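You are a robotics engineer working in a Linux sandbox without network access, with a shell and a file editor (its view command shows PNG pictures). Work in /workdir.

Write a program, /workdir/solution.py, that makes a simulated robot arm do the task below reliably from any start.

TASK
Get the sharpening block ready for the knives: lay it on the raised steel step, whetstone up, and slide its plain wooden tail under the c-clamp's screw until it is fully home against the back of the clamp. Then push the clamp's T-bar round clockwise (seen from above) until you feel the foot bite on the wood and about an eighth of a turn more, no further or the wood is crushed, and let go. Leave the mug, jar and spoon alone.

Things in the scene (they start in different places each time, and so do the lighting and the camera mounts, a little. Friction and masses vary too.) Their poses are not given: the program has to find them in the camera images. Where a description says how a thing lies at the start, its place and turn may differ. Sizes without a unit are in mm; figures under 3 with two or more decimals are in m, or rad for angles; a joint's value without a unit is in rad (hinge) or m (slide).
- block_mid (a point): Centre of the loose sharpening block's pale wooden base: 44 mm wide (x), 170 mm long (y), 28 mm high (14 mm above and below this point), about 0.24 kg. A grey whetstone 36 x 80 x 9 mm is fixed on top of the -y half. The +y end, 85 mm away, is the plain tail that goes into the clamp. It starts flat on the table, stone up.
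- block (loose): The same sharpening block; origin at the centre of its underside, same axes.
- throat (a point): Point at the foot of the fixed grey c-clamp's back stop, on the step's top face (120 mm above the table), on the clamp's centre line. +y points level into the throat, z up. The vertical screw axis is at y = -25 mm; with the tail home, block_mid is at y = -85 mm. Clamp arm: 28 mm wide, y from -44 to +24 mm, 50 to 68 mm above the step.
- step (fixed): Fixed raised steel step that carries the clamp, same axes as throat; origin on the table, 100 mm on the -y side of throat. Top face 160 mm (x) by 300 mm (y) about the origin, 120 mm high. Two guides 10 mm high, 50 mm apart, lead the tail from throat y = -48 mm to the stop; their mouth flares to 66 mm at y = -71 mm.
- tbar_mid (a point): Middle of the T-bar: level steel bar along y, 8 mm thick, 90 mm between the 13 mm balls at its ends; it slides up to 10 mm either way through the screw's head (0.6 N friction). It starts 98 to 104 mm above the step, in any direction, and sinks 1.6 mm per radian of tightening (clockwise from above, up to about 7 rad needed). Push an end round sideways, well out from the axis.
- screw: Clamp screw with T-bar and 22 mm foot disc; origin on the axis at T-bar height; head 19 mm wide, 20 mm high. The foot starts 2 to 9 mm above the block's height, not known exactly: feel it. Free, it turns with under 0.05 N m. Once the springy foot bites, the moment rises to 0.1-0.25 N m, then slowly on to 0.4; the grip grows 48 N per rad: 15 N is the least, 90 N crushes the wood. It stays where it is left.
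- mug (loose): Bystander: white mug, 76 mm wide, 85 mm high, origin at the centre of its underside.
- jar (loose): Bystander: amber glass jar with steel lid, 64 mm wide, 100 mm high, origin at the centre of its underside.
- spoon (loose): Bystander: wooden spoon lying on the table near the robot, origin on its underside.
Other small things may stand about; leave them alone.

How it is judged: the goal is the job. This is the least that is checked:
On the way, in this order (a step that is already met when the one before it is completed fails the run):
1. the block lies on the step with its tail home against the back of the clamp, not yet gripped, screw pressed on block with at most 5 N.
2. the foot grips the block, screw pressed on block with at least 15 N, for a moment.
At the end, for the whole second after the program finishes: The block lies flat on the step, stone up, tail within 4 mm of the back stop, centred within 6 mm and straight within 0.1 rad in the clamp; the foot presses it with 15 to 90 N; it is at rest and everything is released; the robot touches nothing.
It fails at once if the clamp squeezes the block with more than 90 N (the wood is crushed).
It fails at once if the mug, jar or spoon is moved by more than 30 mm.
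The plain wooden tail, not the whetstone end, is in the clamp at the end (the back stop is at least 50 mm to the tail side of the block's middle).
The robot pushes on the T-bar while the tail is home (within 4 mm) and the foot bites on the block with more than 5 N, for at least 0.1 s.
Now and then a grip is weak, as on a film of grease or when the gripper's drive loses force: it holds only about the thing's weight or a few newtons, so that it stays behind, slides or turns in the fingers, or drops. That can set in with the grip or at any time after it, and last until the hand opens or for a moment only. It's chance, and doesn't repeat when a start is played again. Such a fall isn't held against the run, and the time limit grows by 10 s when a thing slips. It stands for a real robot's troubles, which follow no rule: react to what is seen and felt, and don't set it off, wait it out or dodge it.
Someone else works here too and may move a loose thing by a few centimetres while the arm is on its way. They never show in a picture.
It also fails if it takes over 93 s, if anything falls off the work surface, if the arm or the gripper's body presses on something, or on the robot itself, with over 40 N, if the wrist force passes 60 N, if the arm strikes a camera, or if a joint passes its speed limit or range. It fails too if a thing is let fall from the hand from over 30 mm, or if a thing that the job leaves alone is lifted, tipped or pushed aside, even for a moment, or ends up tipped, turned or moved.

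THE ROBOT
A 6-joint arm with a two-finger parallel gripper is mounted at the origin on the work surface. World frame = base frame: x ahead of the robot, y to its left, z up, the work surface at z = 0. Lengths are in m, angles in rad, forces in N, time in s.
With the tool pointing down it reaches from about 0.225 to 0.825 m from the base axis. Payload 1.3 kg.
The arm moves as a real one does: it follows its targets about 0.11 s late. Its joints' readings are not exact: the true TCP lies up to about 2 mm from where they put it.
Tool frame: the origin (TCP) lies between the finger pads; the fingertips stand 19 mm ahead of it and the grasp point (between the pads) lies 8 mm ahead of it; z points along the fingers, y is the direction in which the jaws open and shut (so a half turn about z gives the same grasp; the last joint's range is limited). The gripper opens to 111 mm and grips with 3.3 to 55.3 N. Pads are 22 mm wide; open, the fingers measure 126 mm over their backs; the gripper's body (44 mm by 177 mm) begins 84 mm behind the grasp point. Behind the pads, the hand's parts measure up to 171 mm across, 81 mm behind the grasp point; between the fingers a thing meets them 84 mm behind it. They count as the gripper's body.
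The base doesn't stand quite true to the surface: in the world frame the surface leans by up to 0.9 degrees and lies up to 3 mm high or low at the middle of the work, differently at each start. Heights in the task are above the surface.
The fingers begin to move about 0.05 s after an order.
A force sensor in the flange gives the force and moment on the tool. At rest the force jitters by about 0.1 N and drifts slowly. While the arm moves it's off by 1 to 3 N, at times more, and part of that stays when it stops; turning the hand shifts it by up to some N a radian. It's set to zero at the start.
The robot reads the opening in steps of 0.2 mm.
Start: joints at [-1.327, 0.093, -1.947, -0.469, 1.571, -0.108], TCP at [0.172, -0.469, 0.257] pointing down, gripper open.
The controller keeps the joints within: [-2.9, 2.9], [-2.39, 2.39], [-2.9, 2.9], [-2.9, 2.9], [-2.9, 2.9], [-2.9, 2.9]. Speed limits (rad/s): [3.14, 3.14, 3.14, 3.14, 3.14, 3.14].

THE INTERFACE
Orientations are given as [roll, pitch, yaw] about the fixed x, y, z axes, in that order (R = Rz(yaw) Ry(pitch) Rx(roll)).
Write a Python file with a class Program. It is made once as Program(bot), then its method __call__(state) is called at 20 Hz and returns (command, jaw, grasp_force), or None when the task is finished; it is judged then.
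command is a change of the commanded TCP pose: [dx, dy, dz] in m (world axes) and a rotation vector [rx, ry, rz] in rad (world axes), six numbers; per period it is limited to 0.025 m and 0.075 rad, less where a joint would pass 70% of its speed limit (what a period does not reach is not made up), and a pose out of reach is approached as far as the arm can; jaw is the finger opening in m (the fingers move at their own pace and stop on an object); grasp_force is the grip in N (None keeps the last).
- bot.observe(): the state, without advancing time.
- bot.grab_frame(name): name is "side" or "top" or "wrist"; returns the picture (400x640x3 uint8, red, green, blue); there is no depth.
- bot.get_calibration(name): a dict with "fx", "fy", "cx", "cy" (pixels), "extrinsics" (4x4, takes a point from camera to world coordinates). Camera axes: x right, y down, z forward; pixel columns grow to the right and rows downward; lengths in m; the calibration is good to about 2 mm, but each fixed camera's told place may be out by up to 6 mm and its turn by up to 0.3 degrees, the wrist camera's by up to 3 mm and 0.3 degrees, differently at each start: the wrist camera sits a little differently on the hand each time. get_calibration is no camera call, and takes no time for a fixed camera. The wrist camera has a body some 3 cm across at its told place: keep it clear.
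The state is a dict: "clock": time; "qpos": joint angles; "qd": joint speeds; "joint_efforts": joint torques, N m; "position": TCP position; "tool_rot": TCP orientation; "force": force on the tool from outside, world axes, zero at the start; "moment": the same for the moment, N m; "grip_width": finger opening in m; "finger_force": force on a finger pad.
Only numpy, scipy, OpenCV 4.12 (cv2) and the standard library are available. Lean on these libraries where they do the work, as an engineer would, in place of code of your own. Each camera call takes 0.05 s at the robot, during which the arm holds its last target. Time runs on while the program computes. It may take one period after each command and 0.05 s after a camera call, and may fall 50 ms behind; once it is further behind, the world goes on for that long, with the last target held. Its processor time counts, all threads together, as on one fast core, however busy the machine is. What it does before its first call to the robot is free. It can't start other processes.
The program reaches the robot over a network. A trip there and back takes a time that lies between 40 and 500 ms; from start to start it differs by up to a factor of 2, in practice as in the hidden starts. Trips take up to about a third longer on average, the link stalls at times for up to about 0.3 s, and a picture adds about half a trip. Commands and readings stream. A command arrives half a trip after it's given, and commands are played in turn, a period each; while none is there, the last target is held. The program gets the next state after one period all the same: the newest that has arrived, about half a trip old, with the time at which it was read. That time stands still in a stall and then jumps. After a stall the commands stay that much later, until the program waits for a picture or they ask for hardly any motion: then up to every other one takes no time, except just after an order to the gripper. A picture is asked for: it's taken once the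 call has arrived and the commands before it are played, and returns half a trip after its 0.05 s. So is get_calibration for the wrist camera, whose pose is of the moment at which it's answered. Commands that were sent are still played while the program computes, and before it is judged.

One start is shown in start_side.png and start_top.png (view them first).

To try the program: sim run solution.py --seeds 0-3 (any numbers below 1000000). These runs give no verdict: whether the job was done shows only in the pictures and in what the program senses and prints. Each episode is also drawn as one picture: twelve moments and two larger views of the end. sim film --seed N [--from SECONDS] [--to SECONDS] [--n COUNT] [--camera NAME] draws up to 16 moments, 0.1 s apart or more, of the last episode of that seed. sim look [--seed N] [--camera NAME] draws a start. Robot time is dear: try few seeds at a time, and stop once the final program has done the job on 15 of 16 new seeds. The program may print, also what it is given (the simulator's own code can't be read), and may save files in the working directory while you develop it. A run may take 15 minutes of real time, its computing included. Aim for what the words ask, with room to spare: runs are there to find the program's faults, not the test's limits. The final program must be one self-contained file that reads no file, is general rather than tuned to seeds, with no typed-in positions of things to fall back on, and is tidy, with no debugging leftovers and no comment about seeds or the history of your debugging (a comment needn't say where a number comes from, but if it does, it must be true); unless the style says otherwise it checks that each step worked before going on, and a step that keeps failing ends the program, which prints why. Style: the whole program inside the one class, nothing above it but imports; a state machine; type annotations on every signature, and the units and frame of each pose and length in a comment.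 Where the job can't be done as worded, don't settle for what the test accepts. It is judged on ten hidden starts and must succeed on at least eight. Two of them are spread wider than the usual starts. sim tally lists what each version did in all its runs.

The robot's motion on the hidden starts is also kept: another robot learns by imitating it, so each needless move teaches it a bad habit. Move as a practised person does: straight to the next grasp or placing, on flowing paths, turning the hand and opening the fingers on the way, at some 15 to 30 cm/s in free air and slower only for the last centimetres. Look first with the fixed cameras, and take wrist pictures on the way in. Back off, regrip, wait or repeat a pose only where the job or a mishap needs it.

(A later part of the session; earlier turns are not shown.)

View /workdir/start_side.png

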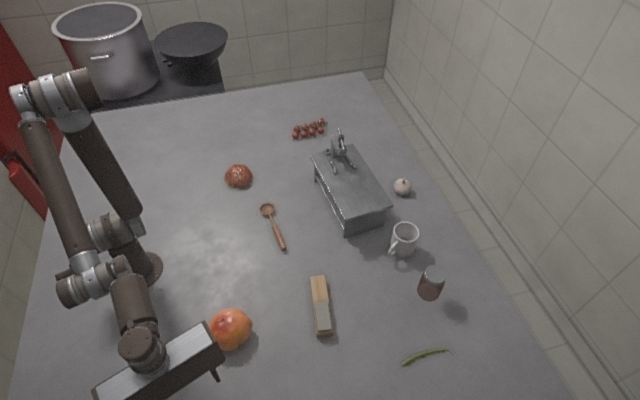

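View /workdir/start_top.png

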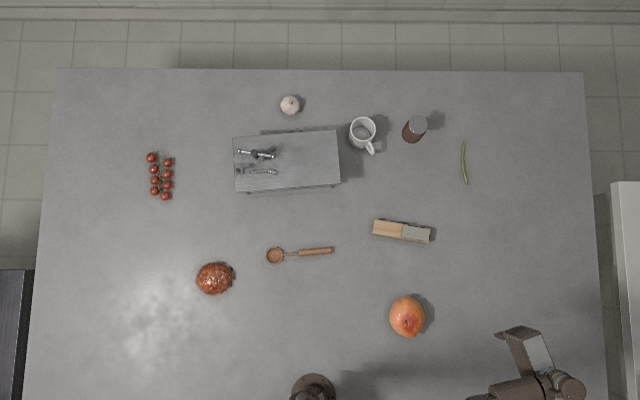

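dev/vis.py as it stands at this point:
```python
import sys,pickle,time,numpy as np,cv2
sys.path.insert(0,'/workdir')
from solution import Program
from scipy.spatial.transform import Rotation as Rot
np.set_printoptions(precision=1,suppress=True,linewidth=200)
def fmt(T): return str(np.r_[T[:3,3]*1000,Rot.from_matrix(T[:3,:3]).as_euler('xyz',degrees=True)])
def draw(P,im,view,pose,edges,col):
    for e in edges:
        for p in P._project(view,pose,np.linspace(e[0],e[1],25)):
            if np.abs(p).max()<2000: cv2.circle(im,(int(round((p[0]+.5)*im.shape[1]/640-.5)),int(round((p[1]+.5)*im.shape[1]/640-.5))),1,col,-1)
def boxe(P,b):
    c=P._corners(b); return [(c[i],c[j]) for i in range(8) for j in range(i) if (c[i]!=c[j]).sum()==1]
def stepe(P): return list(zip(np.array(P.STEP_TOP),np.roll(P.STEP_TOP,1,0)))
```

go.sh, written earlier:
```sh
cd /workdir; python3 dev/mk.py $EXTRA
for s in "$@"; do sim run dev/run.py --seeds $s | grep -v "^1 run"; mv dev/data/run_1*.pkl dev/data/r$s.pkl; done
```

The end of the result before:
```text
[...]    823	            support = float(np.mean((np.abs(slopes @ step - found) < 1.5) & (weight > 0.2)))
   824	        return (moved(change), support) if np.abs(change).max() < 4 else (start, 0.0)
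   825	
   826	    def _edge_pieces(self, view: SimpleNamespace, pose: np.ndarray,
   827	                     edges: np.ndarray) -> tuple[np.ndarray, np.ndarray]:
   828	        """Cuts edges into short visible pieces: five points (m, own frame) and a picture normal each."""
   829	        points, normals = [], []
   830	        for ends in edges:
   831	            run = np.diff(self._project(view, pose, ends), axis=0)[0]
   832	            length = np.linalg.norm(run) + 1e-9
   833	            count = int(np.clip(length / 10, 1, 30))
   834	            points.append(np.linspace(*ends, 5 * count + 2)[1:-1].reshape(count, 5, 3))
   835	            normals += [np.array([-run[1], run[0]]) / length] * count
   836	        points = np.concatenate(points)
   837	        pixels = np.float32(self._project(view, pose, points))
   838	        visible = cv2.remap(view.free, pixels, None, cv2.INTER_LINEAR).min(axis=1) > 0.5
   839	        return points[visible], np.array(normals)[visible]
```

```bash
cd /workdir && cat dev/tq.py; cat dev/go.sh; ls dev/data
```

```text
from vis import *
P=Program(None); ims=[]
for s in sys.argv[1:]:
    d=pickle.load(open(f'/workdir/dev/data/r{s}.pkl','rb')); P.throat=d['throat']; ms=[];bar=None;rows=[]
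    for n,st,t,j in d['log']:
        if n in('tighten','leave'):
            P.state=st; ms.append(st['moment']); b=P._pushed_to(P._axis()); bar=b if bar is None else bar+P._wrap(b-bar)
            rows.append((bar,P._screw_torque(P._axis(),np.median(ms[:8],0)),np.linalg.norm((st['position']-P._axis())[:2]),st['position'][2]-P.throat[2,3]-.019))
    im=np.full((300,900,3),255,np.uint8); ims.append(im)
    if not rows: continue
    r=np.array(rows); x=(860+(r[:,0].min()-r[:,0])*100).astype(int)
    for v in np.arange(0,.35,.05): cv2.line(im,(0,int(280-v*800)),(900,int(280-v*800)),(200,200,200))
    for v in range(9): cv2.line(im,(860-v*100,0),(860-v*100,300),(200,200,200))
    cv2.line(im,(782,0),(782,300),(0,160,0))
    cv2.polylines(im,[np.c_[x,280-r[:,1]*800].astype(np.int32)],False,(0,0,255))
    cv2.polylines(im,[np.c_[x,80-(r[:,2]-.031)*4000].astype(np.int32)],False,(255,0,0))
    cv2.putText(im,f'{s} rmax {r[:,2].max()*1000:.0f} rmin {r[:,2].min()*1000:.0f} zmin {r[:,3].min()*1000:.0f}',(5,20),0,.6,(0,0,0))
while len(ims)%2: ims.append(ims[0]*0)
cv2.imwrite('/workdir/dev/t2.png',np.vstack([np.hstack(ims[i:i+2]) for i in range(0,len(ims),2)]))
cd /workdir; python3 dev/mk.py $EXTRA
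for s in "$@"; do sim run dev/run.py --seeds $s | grep -v "^1 run"; mv dev/data/run_1*.pkl dev/data/r$s.pkl; done
e2.pkl
r0.pkl
r1.pkl
r13.pkl
r14.pkl
r2.pkl
r20.pkl
r21.pkl
r22.pkl
r23.pkl
r24.pkl
r25.pkl
r26.pkl
r27.pkl
r3.pkl
r4.pkl
r5.pkl
r7.pkl
r9.pkl
s0.pkl
s1.pkl
s10.pkl
s11.pkl
s12.pkl
s13.pkl
s14.pkl
s15.pkl
s16.pkl
s17.pkl
s18.pkl
s19.pkl
s2.pkl
s3.pkl
s4.pkl
s5.pkl
s6.pkl
s7.pkl
s8.pkl
s9.pkl
```

```bash
cd /workdir/dev && cat > ex.py <<'E'
from vis import *
P=Program(None)
for s in sys.argv[1:]:
    d=pickle.load(open(f'/workdir/dev/data/r{s}.pkl','rb')); P.throat=d['throat']
    L=[(st,t) for n,st,t,j in d['log'] if n=='tighten']
    if not L: continue
    axis=P._axis(); angle=P._bearing(L[0][1][:3]-axis)
    bar=bite=first=angle-P.LEAD_IN; moments=[]; free=[.055]*5; ex=0; clock=-1; rows=[]
    for st,t in L:
        P.state=st
        if st['clock']>clock:
            turned=P._wrap(bar-P._pushed_to(axis)); drag=P.DRAG*np.clip(turned/(st['clock']-clock),0,3)
            bar,clock=bar-turned,st['clock']; moments.append(st['moment'])
            tq=P._screw_torque(axis,np.median(moments[:8],0))-drag
            lvl=np.clip(np.median(free),*P.FREE_TORQUE)
            ex=max(ex+np.clip(tq-lvl-P.BITE_RISE,-.04,.05),0)
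            if ex==0:
                bite=bar
                if bar<first-.2: free.append(tq)
            rows.append((first-bar,tq,ex,bite-bar,lvl))
    r=np.array(rows); z=np.where(r[:,2]==0)[0][-1]
    print(s,'turn %.2f'%r[-1,0],'false max excess %.2f, longest %.2f rad'%(r[:z+1,2].max(),r[:z+1,3].max()),'final excess %.2f over %.2f rad'%(r[-1,2],r[-1,3]),'lvl %.3f last6 %.3f'%(r[-1,4],r[-6:,1].mean()))
E
python3 ex.py 0 1 2 3 4 5 7 9 13 14 20 21 22 23 24 26
```

```text
0 turn 6.52 false max excess 0.01, longest 0.12 rad final excess 0.82 over 0.80 rad lvl 0.048 last6 0.173
1 turn 4.11 false max excess 0.00, longest 0.00 rad final excess 1.36 over 1.06 rad lvl 0.045 last6 0.209
2 turn 5.06 false max excess 0.04, longest 0.16 rad final excess 0.94 over 0.86 rad lvl 0.050 last6 0.158
3 turn 5.34 false max excess 0.03, longest 0.09 rad final excess 1.19 over 0.83 rad lvl 0.047 last6 0.151
4 turn 3.06 false max excess 0.01, longest 0.07 rad final excess 1.23 over 0.84 rad lvl 0.052 last6 0.153
5 turn 4.57 false max excess 0.02, longest 0.18 rad final excess 1.13 over 0.60 rad lvl 0.055 last6 0.188
7 turn 5.79 false max excess 0.02, longest 0.12 rad final excess 0.43 over 0.68 rad lvl 0.047 last6 0.172
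9 turn 4.40 false max excess 0.04, longest 0.13 rad final excess 0.46 over 0.70 rad lvl 0.046 last6 0.147
13 turn 4.57 false max excess 0.03, longest 0.81 rad final excess 0.50 over 0.69 rad lvl 0.055 last6 0.133
14 turn 4.15 false max excess 0.00, longest 0.00 rad final excess 0.79 over 0.79 rad lvl 0.039 last6 0.154
20 turn 4.26 false max excess 0.01, longest 0.05 rad final excess 0.35 over 0.64 rad lvl 0.054 last6 0.145
21 turn 4.12 false max excess 0.03, longest 0.61 rad final excess 0.28 over 0.70 rad lvl 0.055 last6 0.124
22 turn 4.98 false max excess 0.02, longest 0.26 rad final excess 0.47 over 0.70 rad lvl 0.039 last6 0.150
23 turn 5.61 false max excess 0.00, longest 0.05 rad final excess 0.32 over 0.70 rad lvl 0.045 last6 0.152
24 turn 3.97 false max excess 0.04, longest 0.22 rad final excess 0.29 over 0.66 rad lvl 0.044 last6 0.117
26 turn 4.73 false max excess 0.01, longest 0.07 rad final excess 0.73 over 0.70 rad lvl 0.050 last6 0.151
```

```bash
cd /workdir && sim run solution.py --seeds 100-103; ls -t pics | head
```

```text
seed 100: ran (21.09 s, 0.69 s of it while the program computed)
  peaks (forces smoothed over 0.04 s; joint_speed as a share of its limit): {'wrist_N': 7.68, 'joint_speed': 0.33}
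  printed:
    5.4 s: the block slipped out -> search
    The foot bit after 1.3 rad and was tightened by an eighth of a turn.
seed 101: ran (20.47 s, 0.49 s of it while the program computed)
  peaks (forces smoothed over 0.04 s; joint_speed as a share of its limit): {'wrist_N': 15.87, 'joint_speed': 0.41}
  printed:
    The foot bit after 4.2 rad and was tightened by an eighth of a turn.
seed 102: ran (18.64 s, 0.51 s of it while the program computed)
  peaks (forces smoothed over 0.04 s; joint_speed as a share of its limit): {'wrist_N': 14.88, 'joint_speed': 0.31}; upsets: ['block was moved 26 mm at 2.2 s']
  printed:
    The foot bit after 2.9 rad and was tightened by an eighth of a turn.
seed 103: ran (22.54 s, 0.54 s of it while the program computed)
  peaks (forces smoothed over 0.04 s; joint_speed as a share of its limit): {'wrist_N': 14.84, 'joint_speed': 0.36}; upsets: ['block was moved 18 mm at 1.8 s']
  printed:
    The foot bit after 5.5 rad and was tightened by an eighth of a turn.
seed 100 drawn, picture: /workdir/pics/film_47_100.png
seed 101 drawn, picture: /workdir/pics/film_47_101.png
seed 102 drawn, picture: /workdir/pics/film_47_102.png
seed 103 drawn, picture: /workdir/pics/film_47_103.png
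4 run
film_47_103.png
film_47_102.png
film_47_101.png
film_47_100.png
film_43_27.png
film_42_26.png
film_41_20.png
film_40_25.png
film_39_24.png
film_38_20.png
```

View /workdir/pics/film_47_100.png

View /workdir/pics/film_47_101.png

View /workdir/pics/film_47_102.png

View /workdir/pics/film_47_103.png

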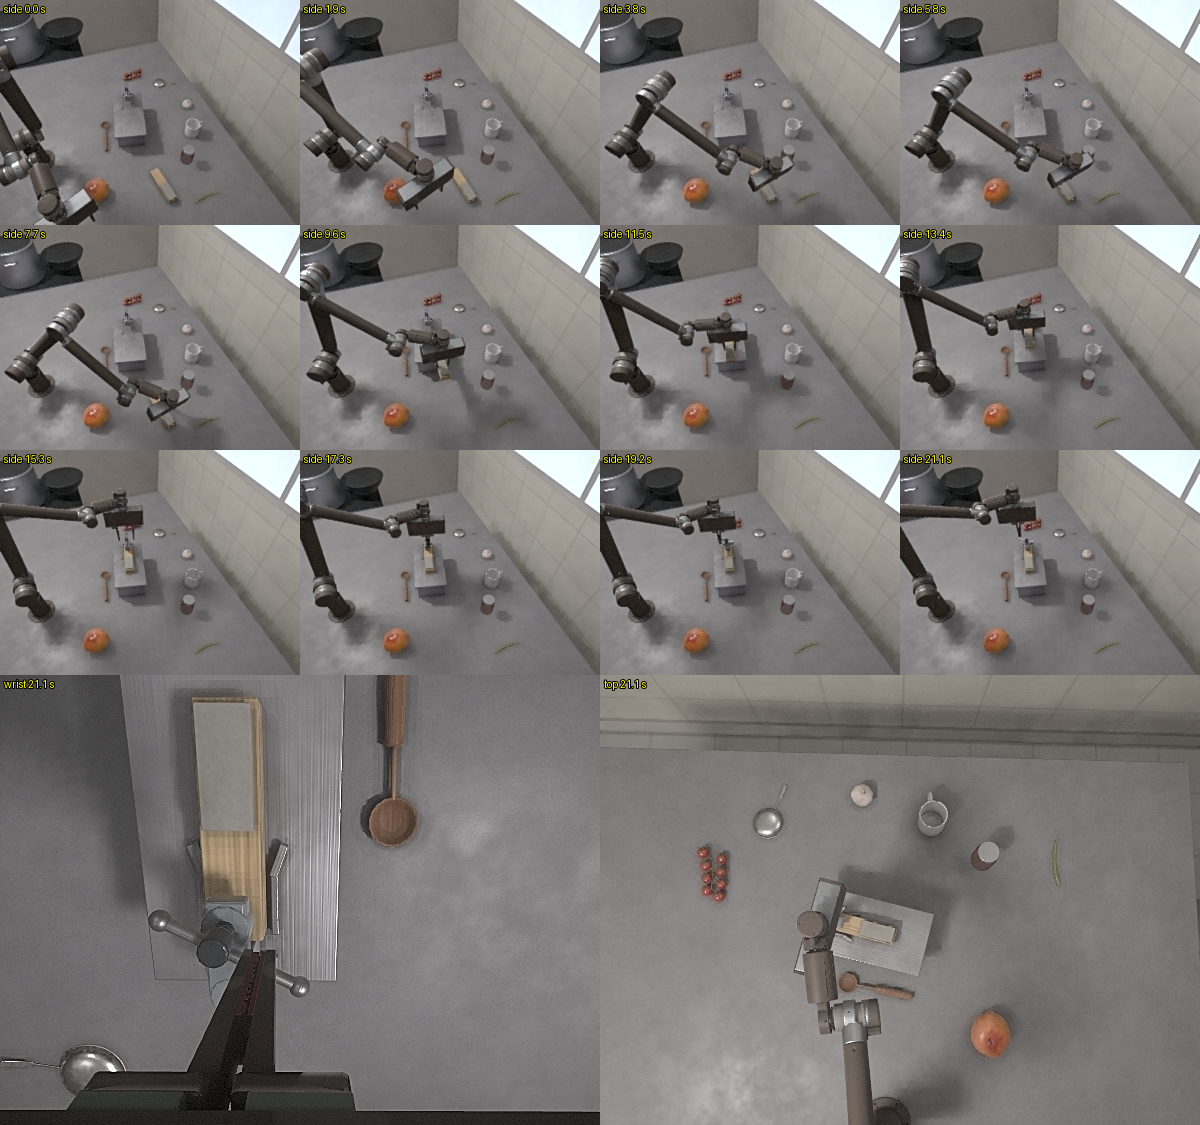

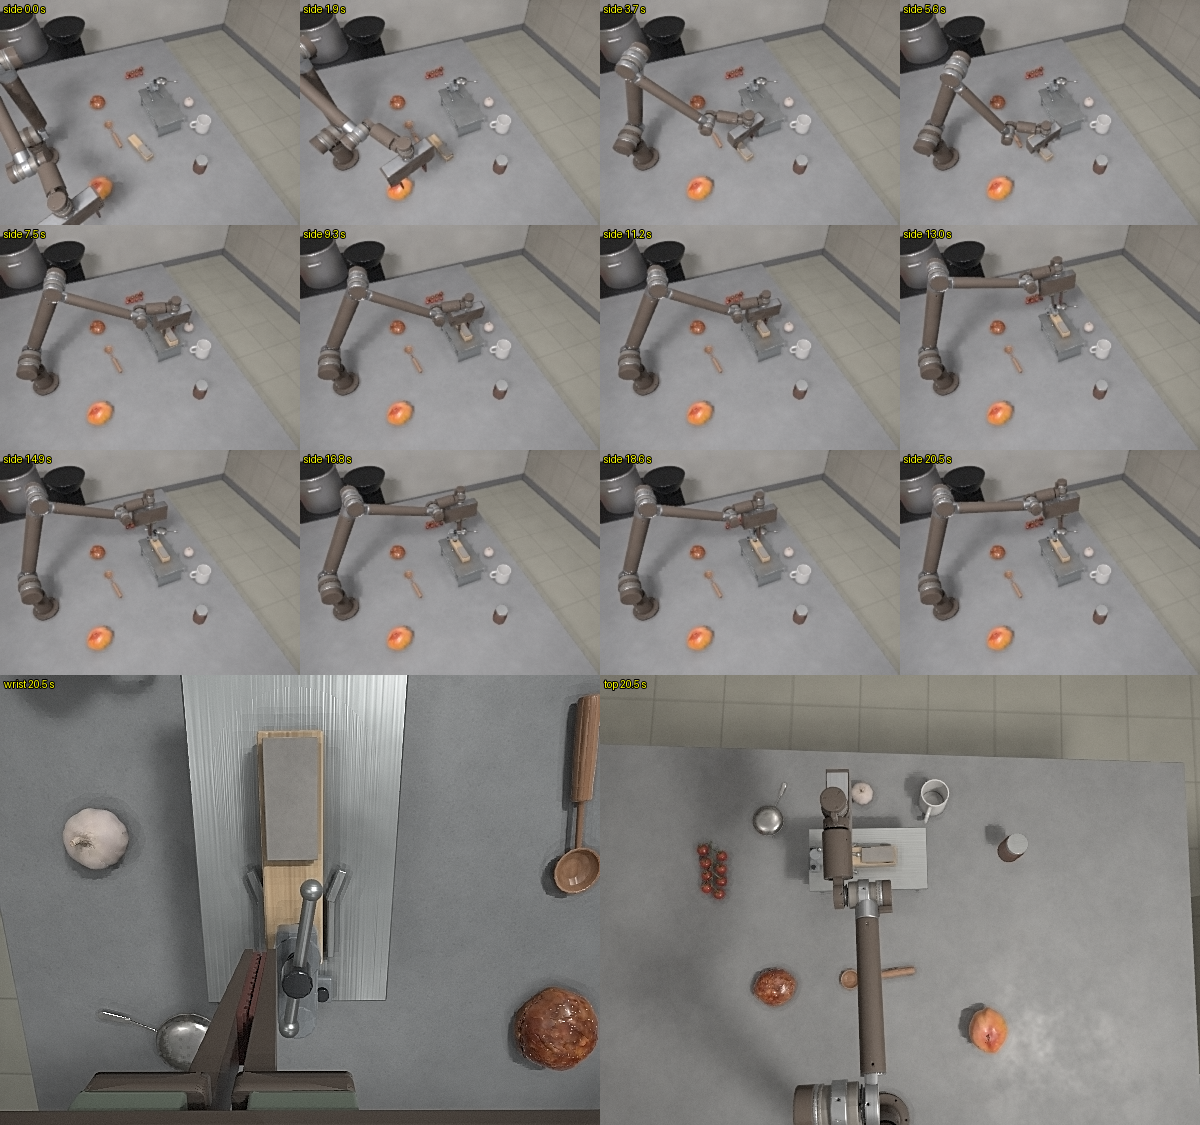

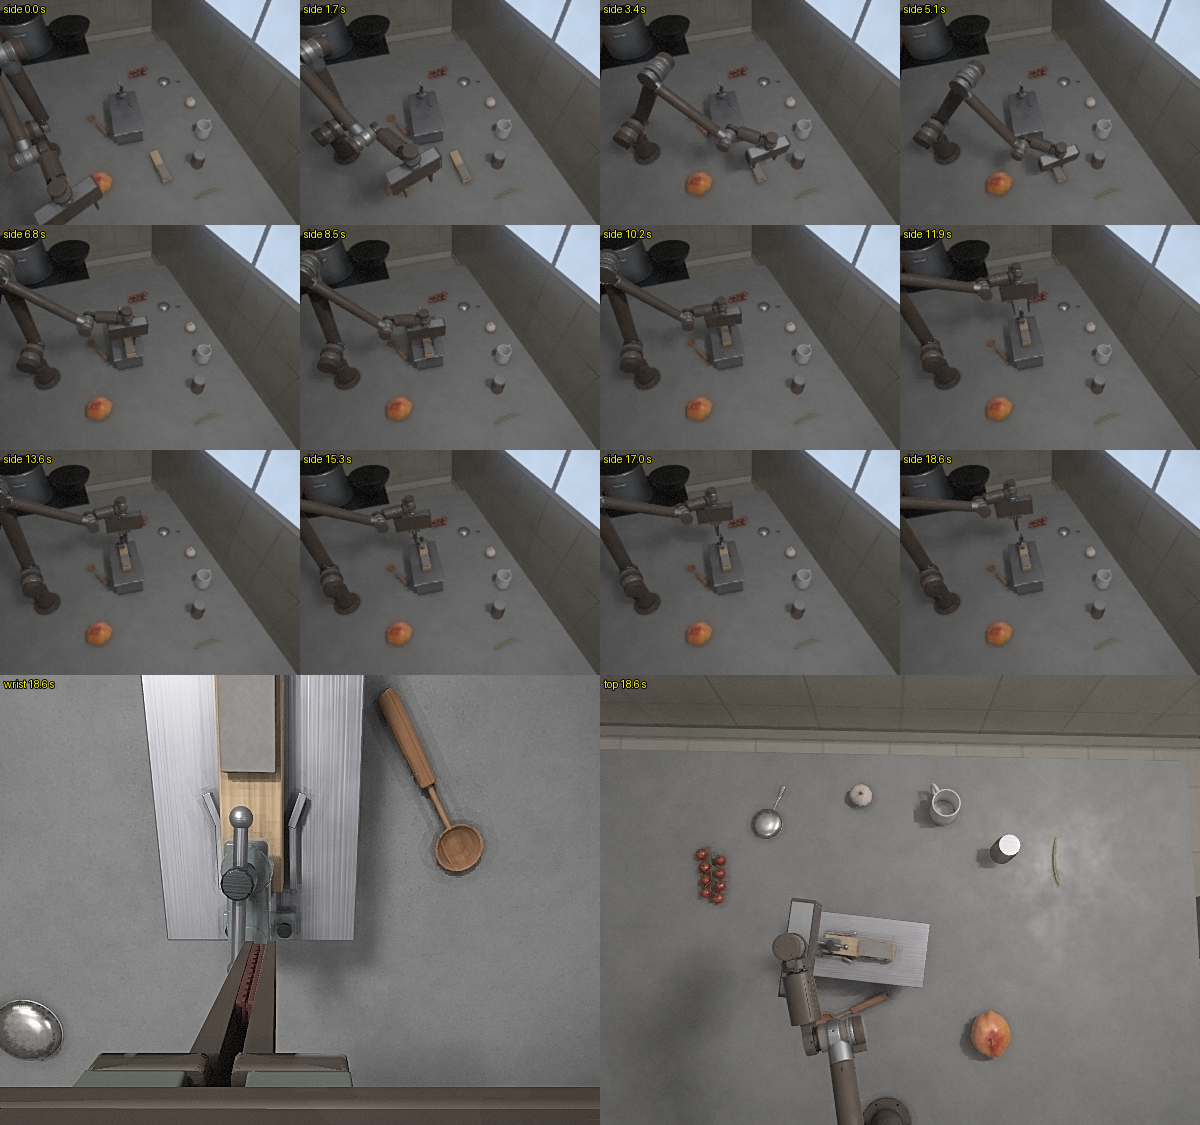

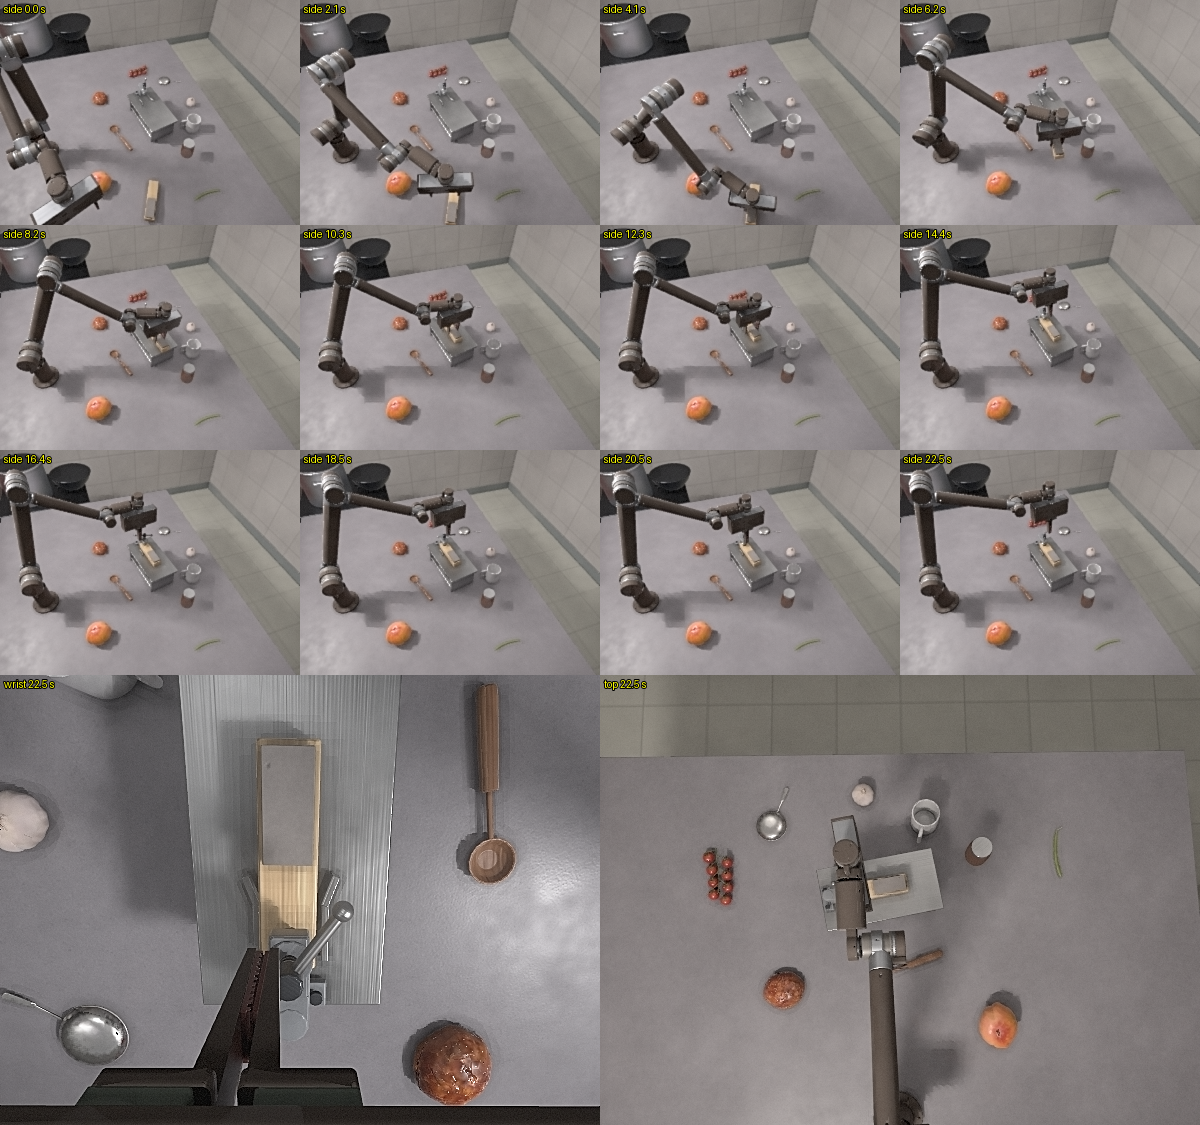

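```bash
cd /workdir && sim film --seed 100 --from 4.0 --to 6.0 --n 12 --camera wrist; ls -t pics | head -1; bash dev/go.sh 100; cd dev; python3 tq.py 100; python3 ex.py 100
```

```text
picture: /workdir/pics/part_0_100.png
part_0_100.png
seed 100: ran (18.85 s, 0.63 s of it while the program computed)
  peaks (forces smoothed over 0.04 s; joint_speed as a share of its limit): {'wrist_N': 13.47, 'joint_speed': 0.33}
  printed:
       mount [-1.7, 0.4, 0.7, -0.0, 0.0, 0.0] 1.00
       approach block [529.6, -339.0, 0.7, -0.2, -0.1, 9.8] d [-0.2, 0.6, 0.7, -0.2, -0.1, 1.8] 0.98
       align step [489.8, 54.7, 120.4, 0.3, 0.1, -13.8] d [0.6, 8.5, 0.4, 0.3, 0.1, -0.6] 0.86
       align grasp [0.5, -16.4, 30.7, -180.0, 10.1, -90.0] 0.93
       inspect step [488.1, 51.7, 119.2, -0.0, 0.0, -13.4] d [-1.0, -3.3, -0.9, -0.0, 0.0, 0.5] 0.93
       inspect block in throat [1.9, -85.7, 2.6, 0.0, 0.0, -0.5] 0.95
       bar 1.26 lead 0.31
    The foot bit after 1.7 rad and was tightened by an eighth of a turn.
       final step [487.7, 53.7, 118.5, 0.0, -0.0, -13.2] d [-0.9, 1.8, -0.6, 0.0, -0.0, 0.2] 1.00
       final block in throat [2.3, -85.3, 1.6, 0.0, 0.0, -0.7] 0.82
       bar 2.09 lead 0.07
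    approach@0.4 grasp@3.2 carry@4.8 align@6.9 lay@7.2 slide@8.4 inspect@10.7 engage@12.1 tighten@13.2 leave@16.1 None@16.9
seed 100 drawn, picture: /workdir/pics/film_48_100.png
100 turn 2.40 false max excess 0.02, longest 0.19 rad final excess 0.57 over 0.70 rad lvl 0.055 last6 0.169
```

View /workdir/pics/part_0_100.png

View /workdir/dev/t2.png

View /workdir/pics/film_48_100.png

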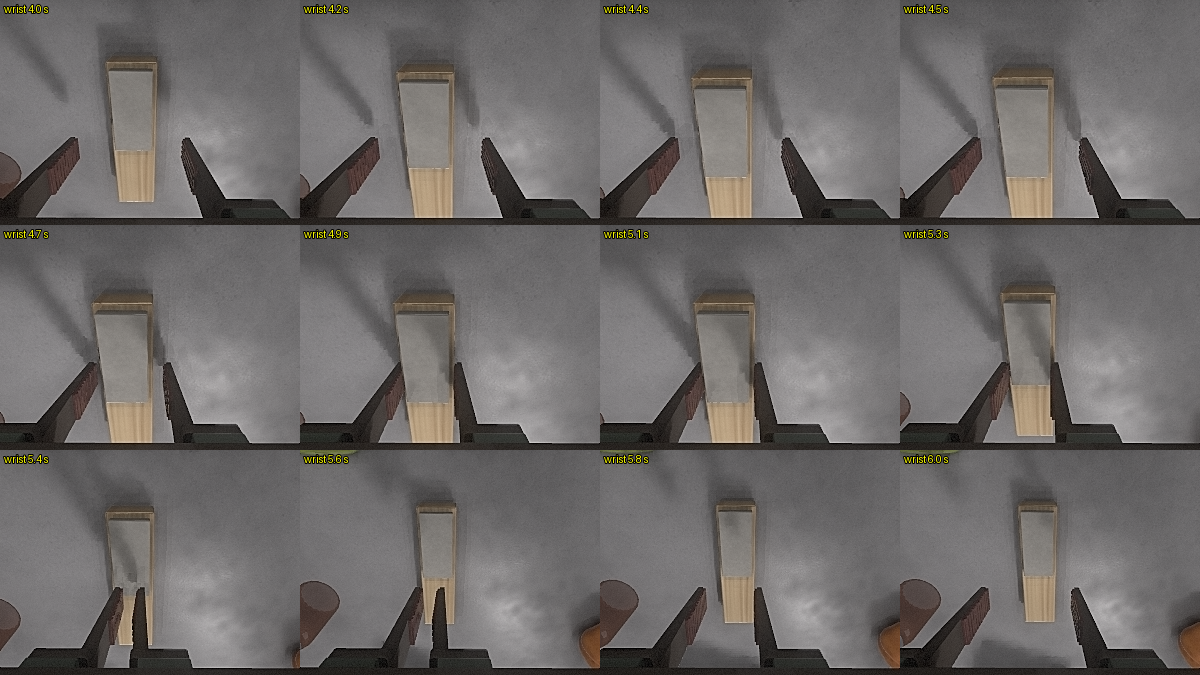

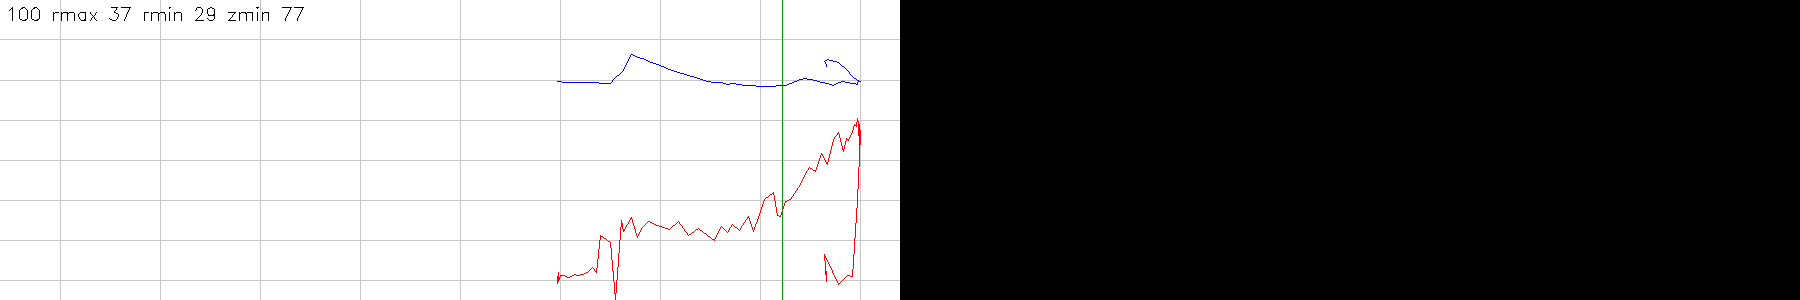

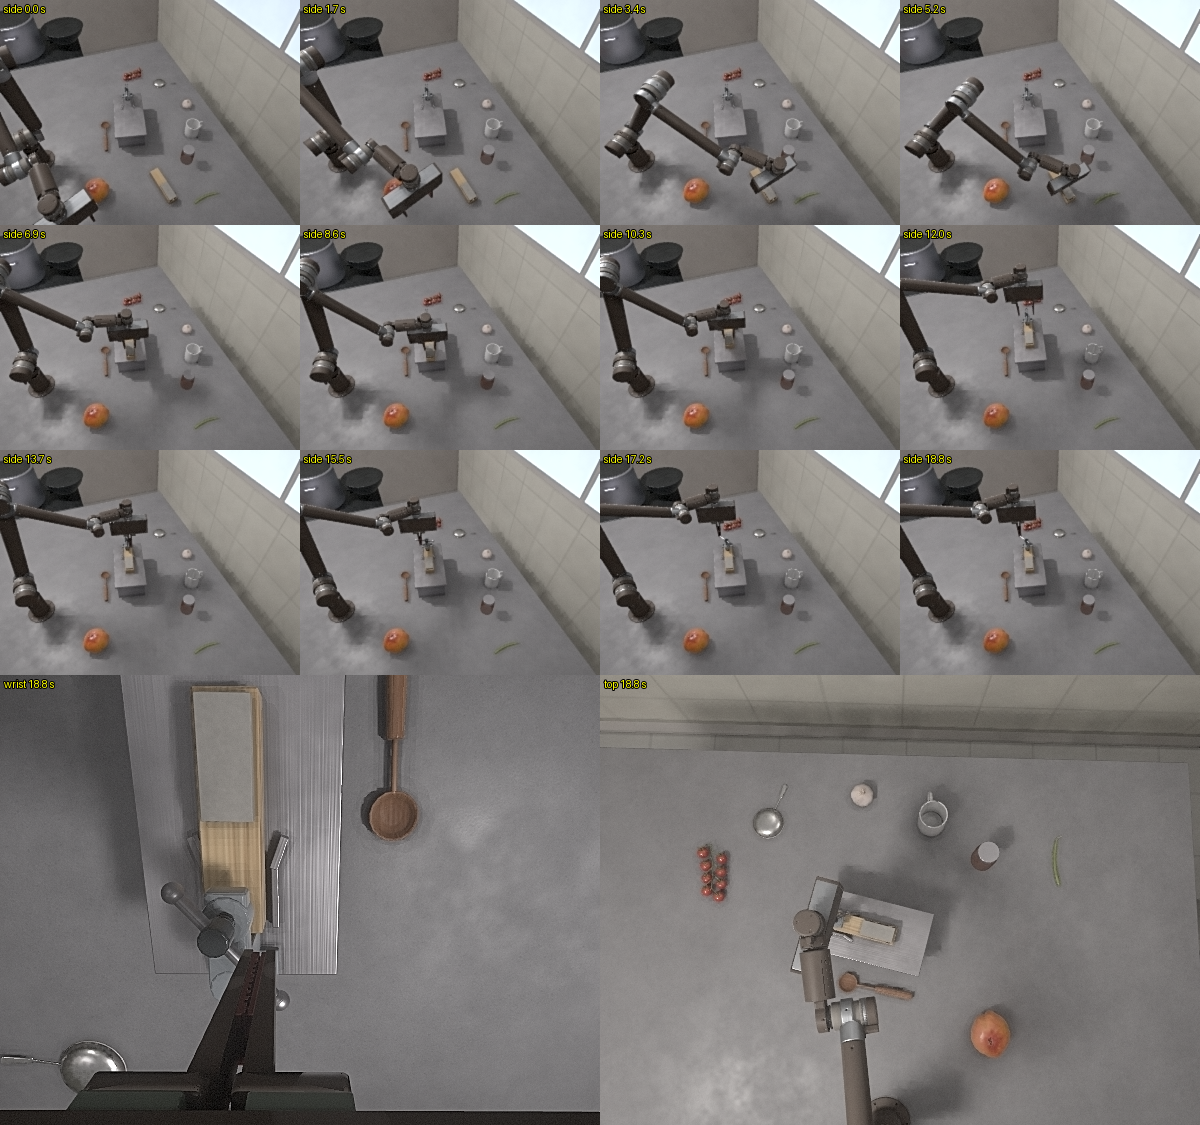

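```bash
cd /workdir && sim run solution.py --seeds 104-107
```

```text
seed 104: ran (20.81 s, 0.59 s of it while the program computed)
  peaks (forces smoothed over 0.04 s; joint_speed as a share of its limit): {'wrist_N': 15.37, 'joint_speed': 0.37}
  printed:
    The foot bit after 3.6 rad and was tightened by an eighth of a turn.
seed 105: ran (20.58 s, 0.54 s of it while the program computed)
  peaks (forces smoothed over 0.04 s; joint_speed as a share of its limit): {'wrist_N': 15.96, 'joint_speed': 0.28}; upsets: ['block was moved 29 mm at 2.4 s']
  printed:
    The foot bit after 2.7 rad and was tightened by an eighth of a turn.
seed 106: ran (22.03 s, 0.52 s of it while the program computed)
  peaks (forces smoothed over 0.04 s; joint_speed as a share of its limit): {'wrist_N': 15.45, 'joint_speed': 0.32}
  printed:
    The foot bit after 5.7 rad and was tightened by an eighth of a turn.
seed 107: ran (20.16 s, 0.55 s of it while the program computed)
  peaks (forces smoothed over 0.04 s; joint_speed as a share of its limit): {'wrist_N': 11.53, 'joint_speed': 0.34}
  printed:
    The foot bit after 3.9 rad and was tightened by an eighth of a turn.
seed 104 drawn, picture: /workdir/pics/film_52_104.png
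seed 105 drawn, picture: /workdir/pics/film_52_105.png
seed 106 drawn, picture: /workdir/pics/film_52_106.png
seed 107 drawn, picture: /workdir/pics/film_52_107.png
4 run
```

View /workdir/pics/film_52_104.png

View /workdir/pics/film_52_105.png

View /workdir/pics/film_52_106.png

View /workdir/pics/film_52_107.png

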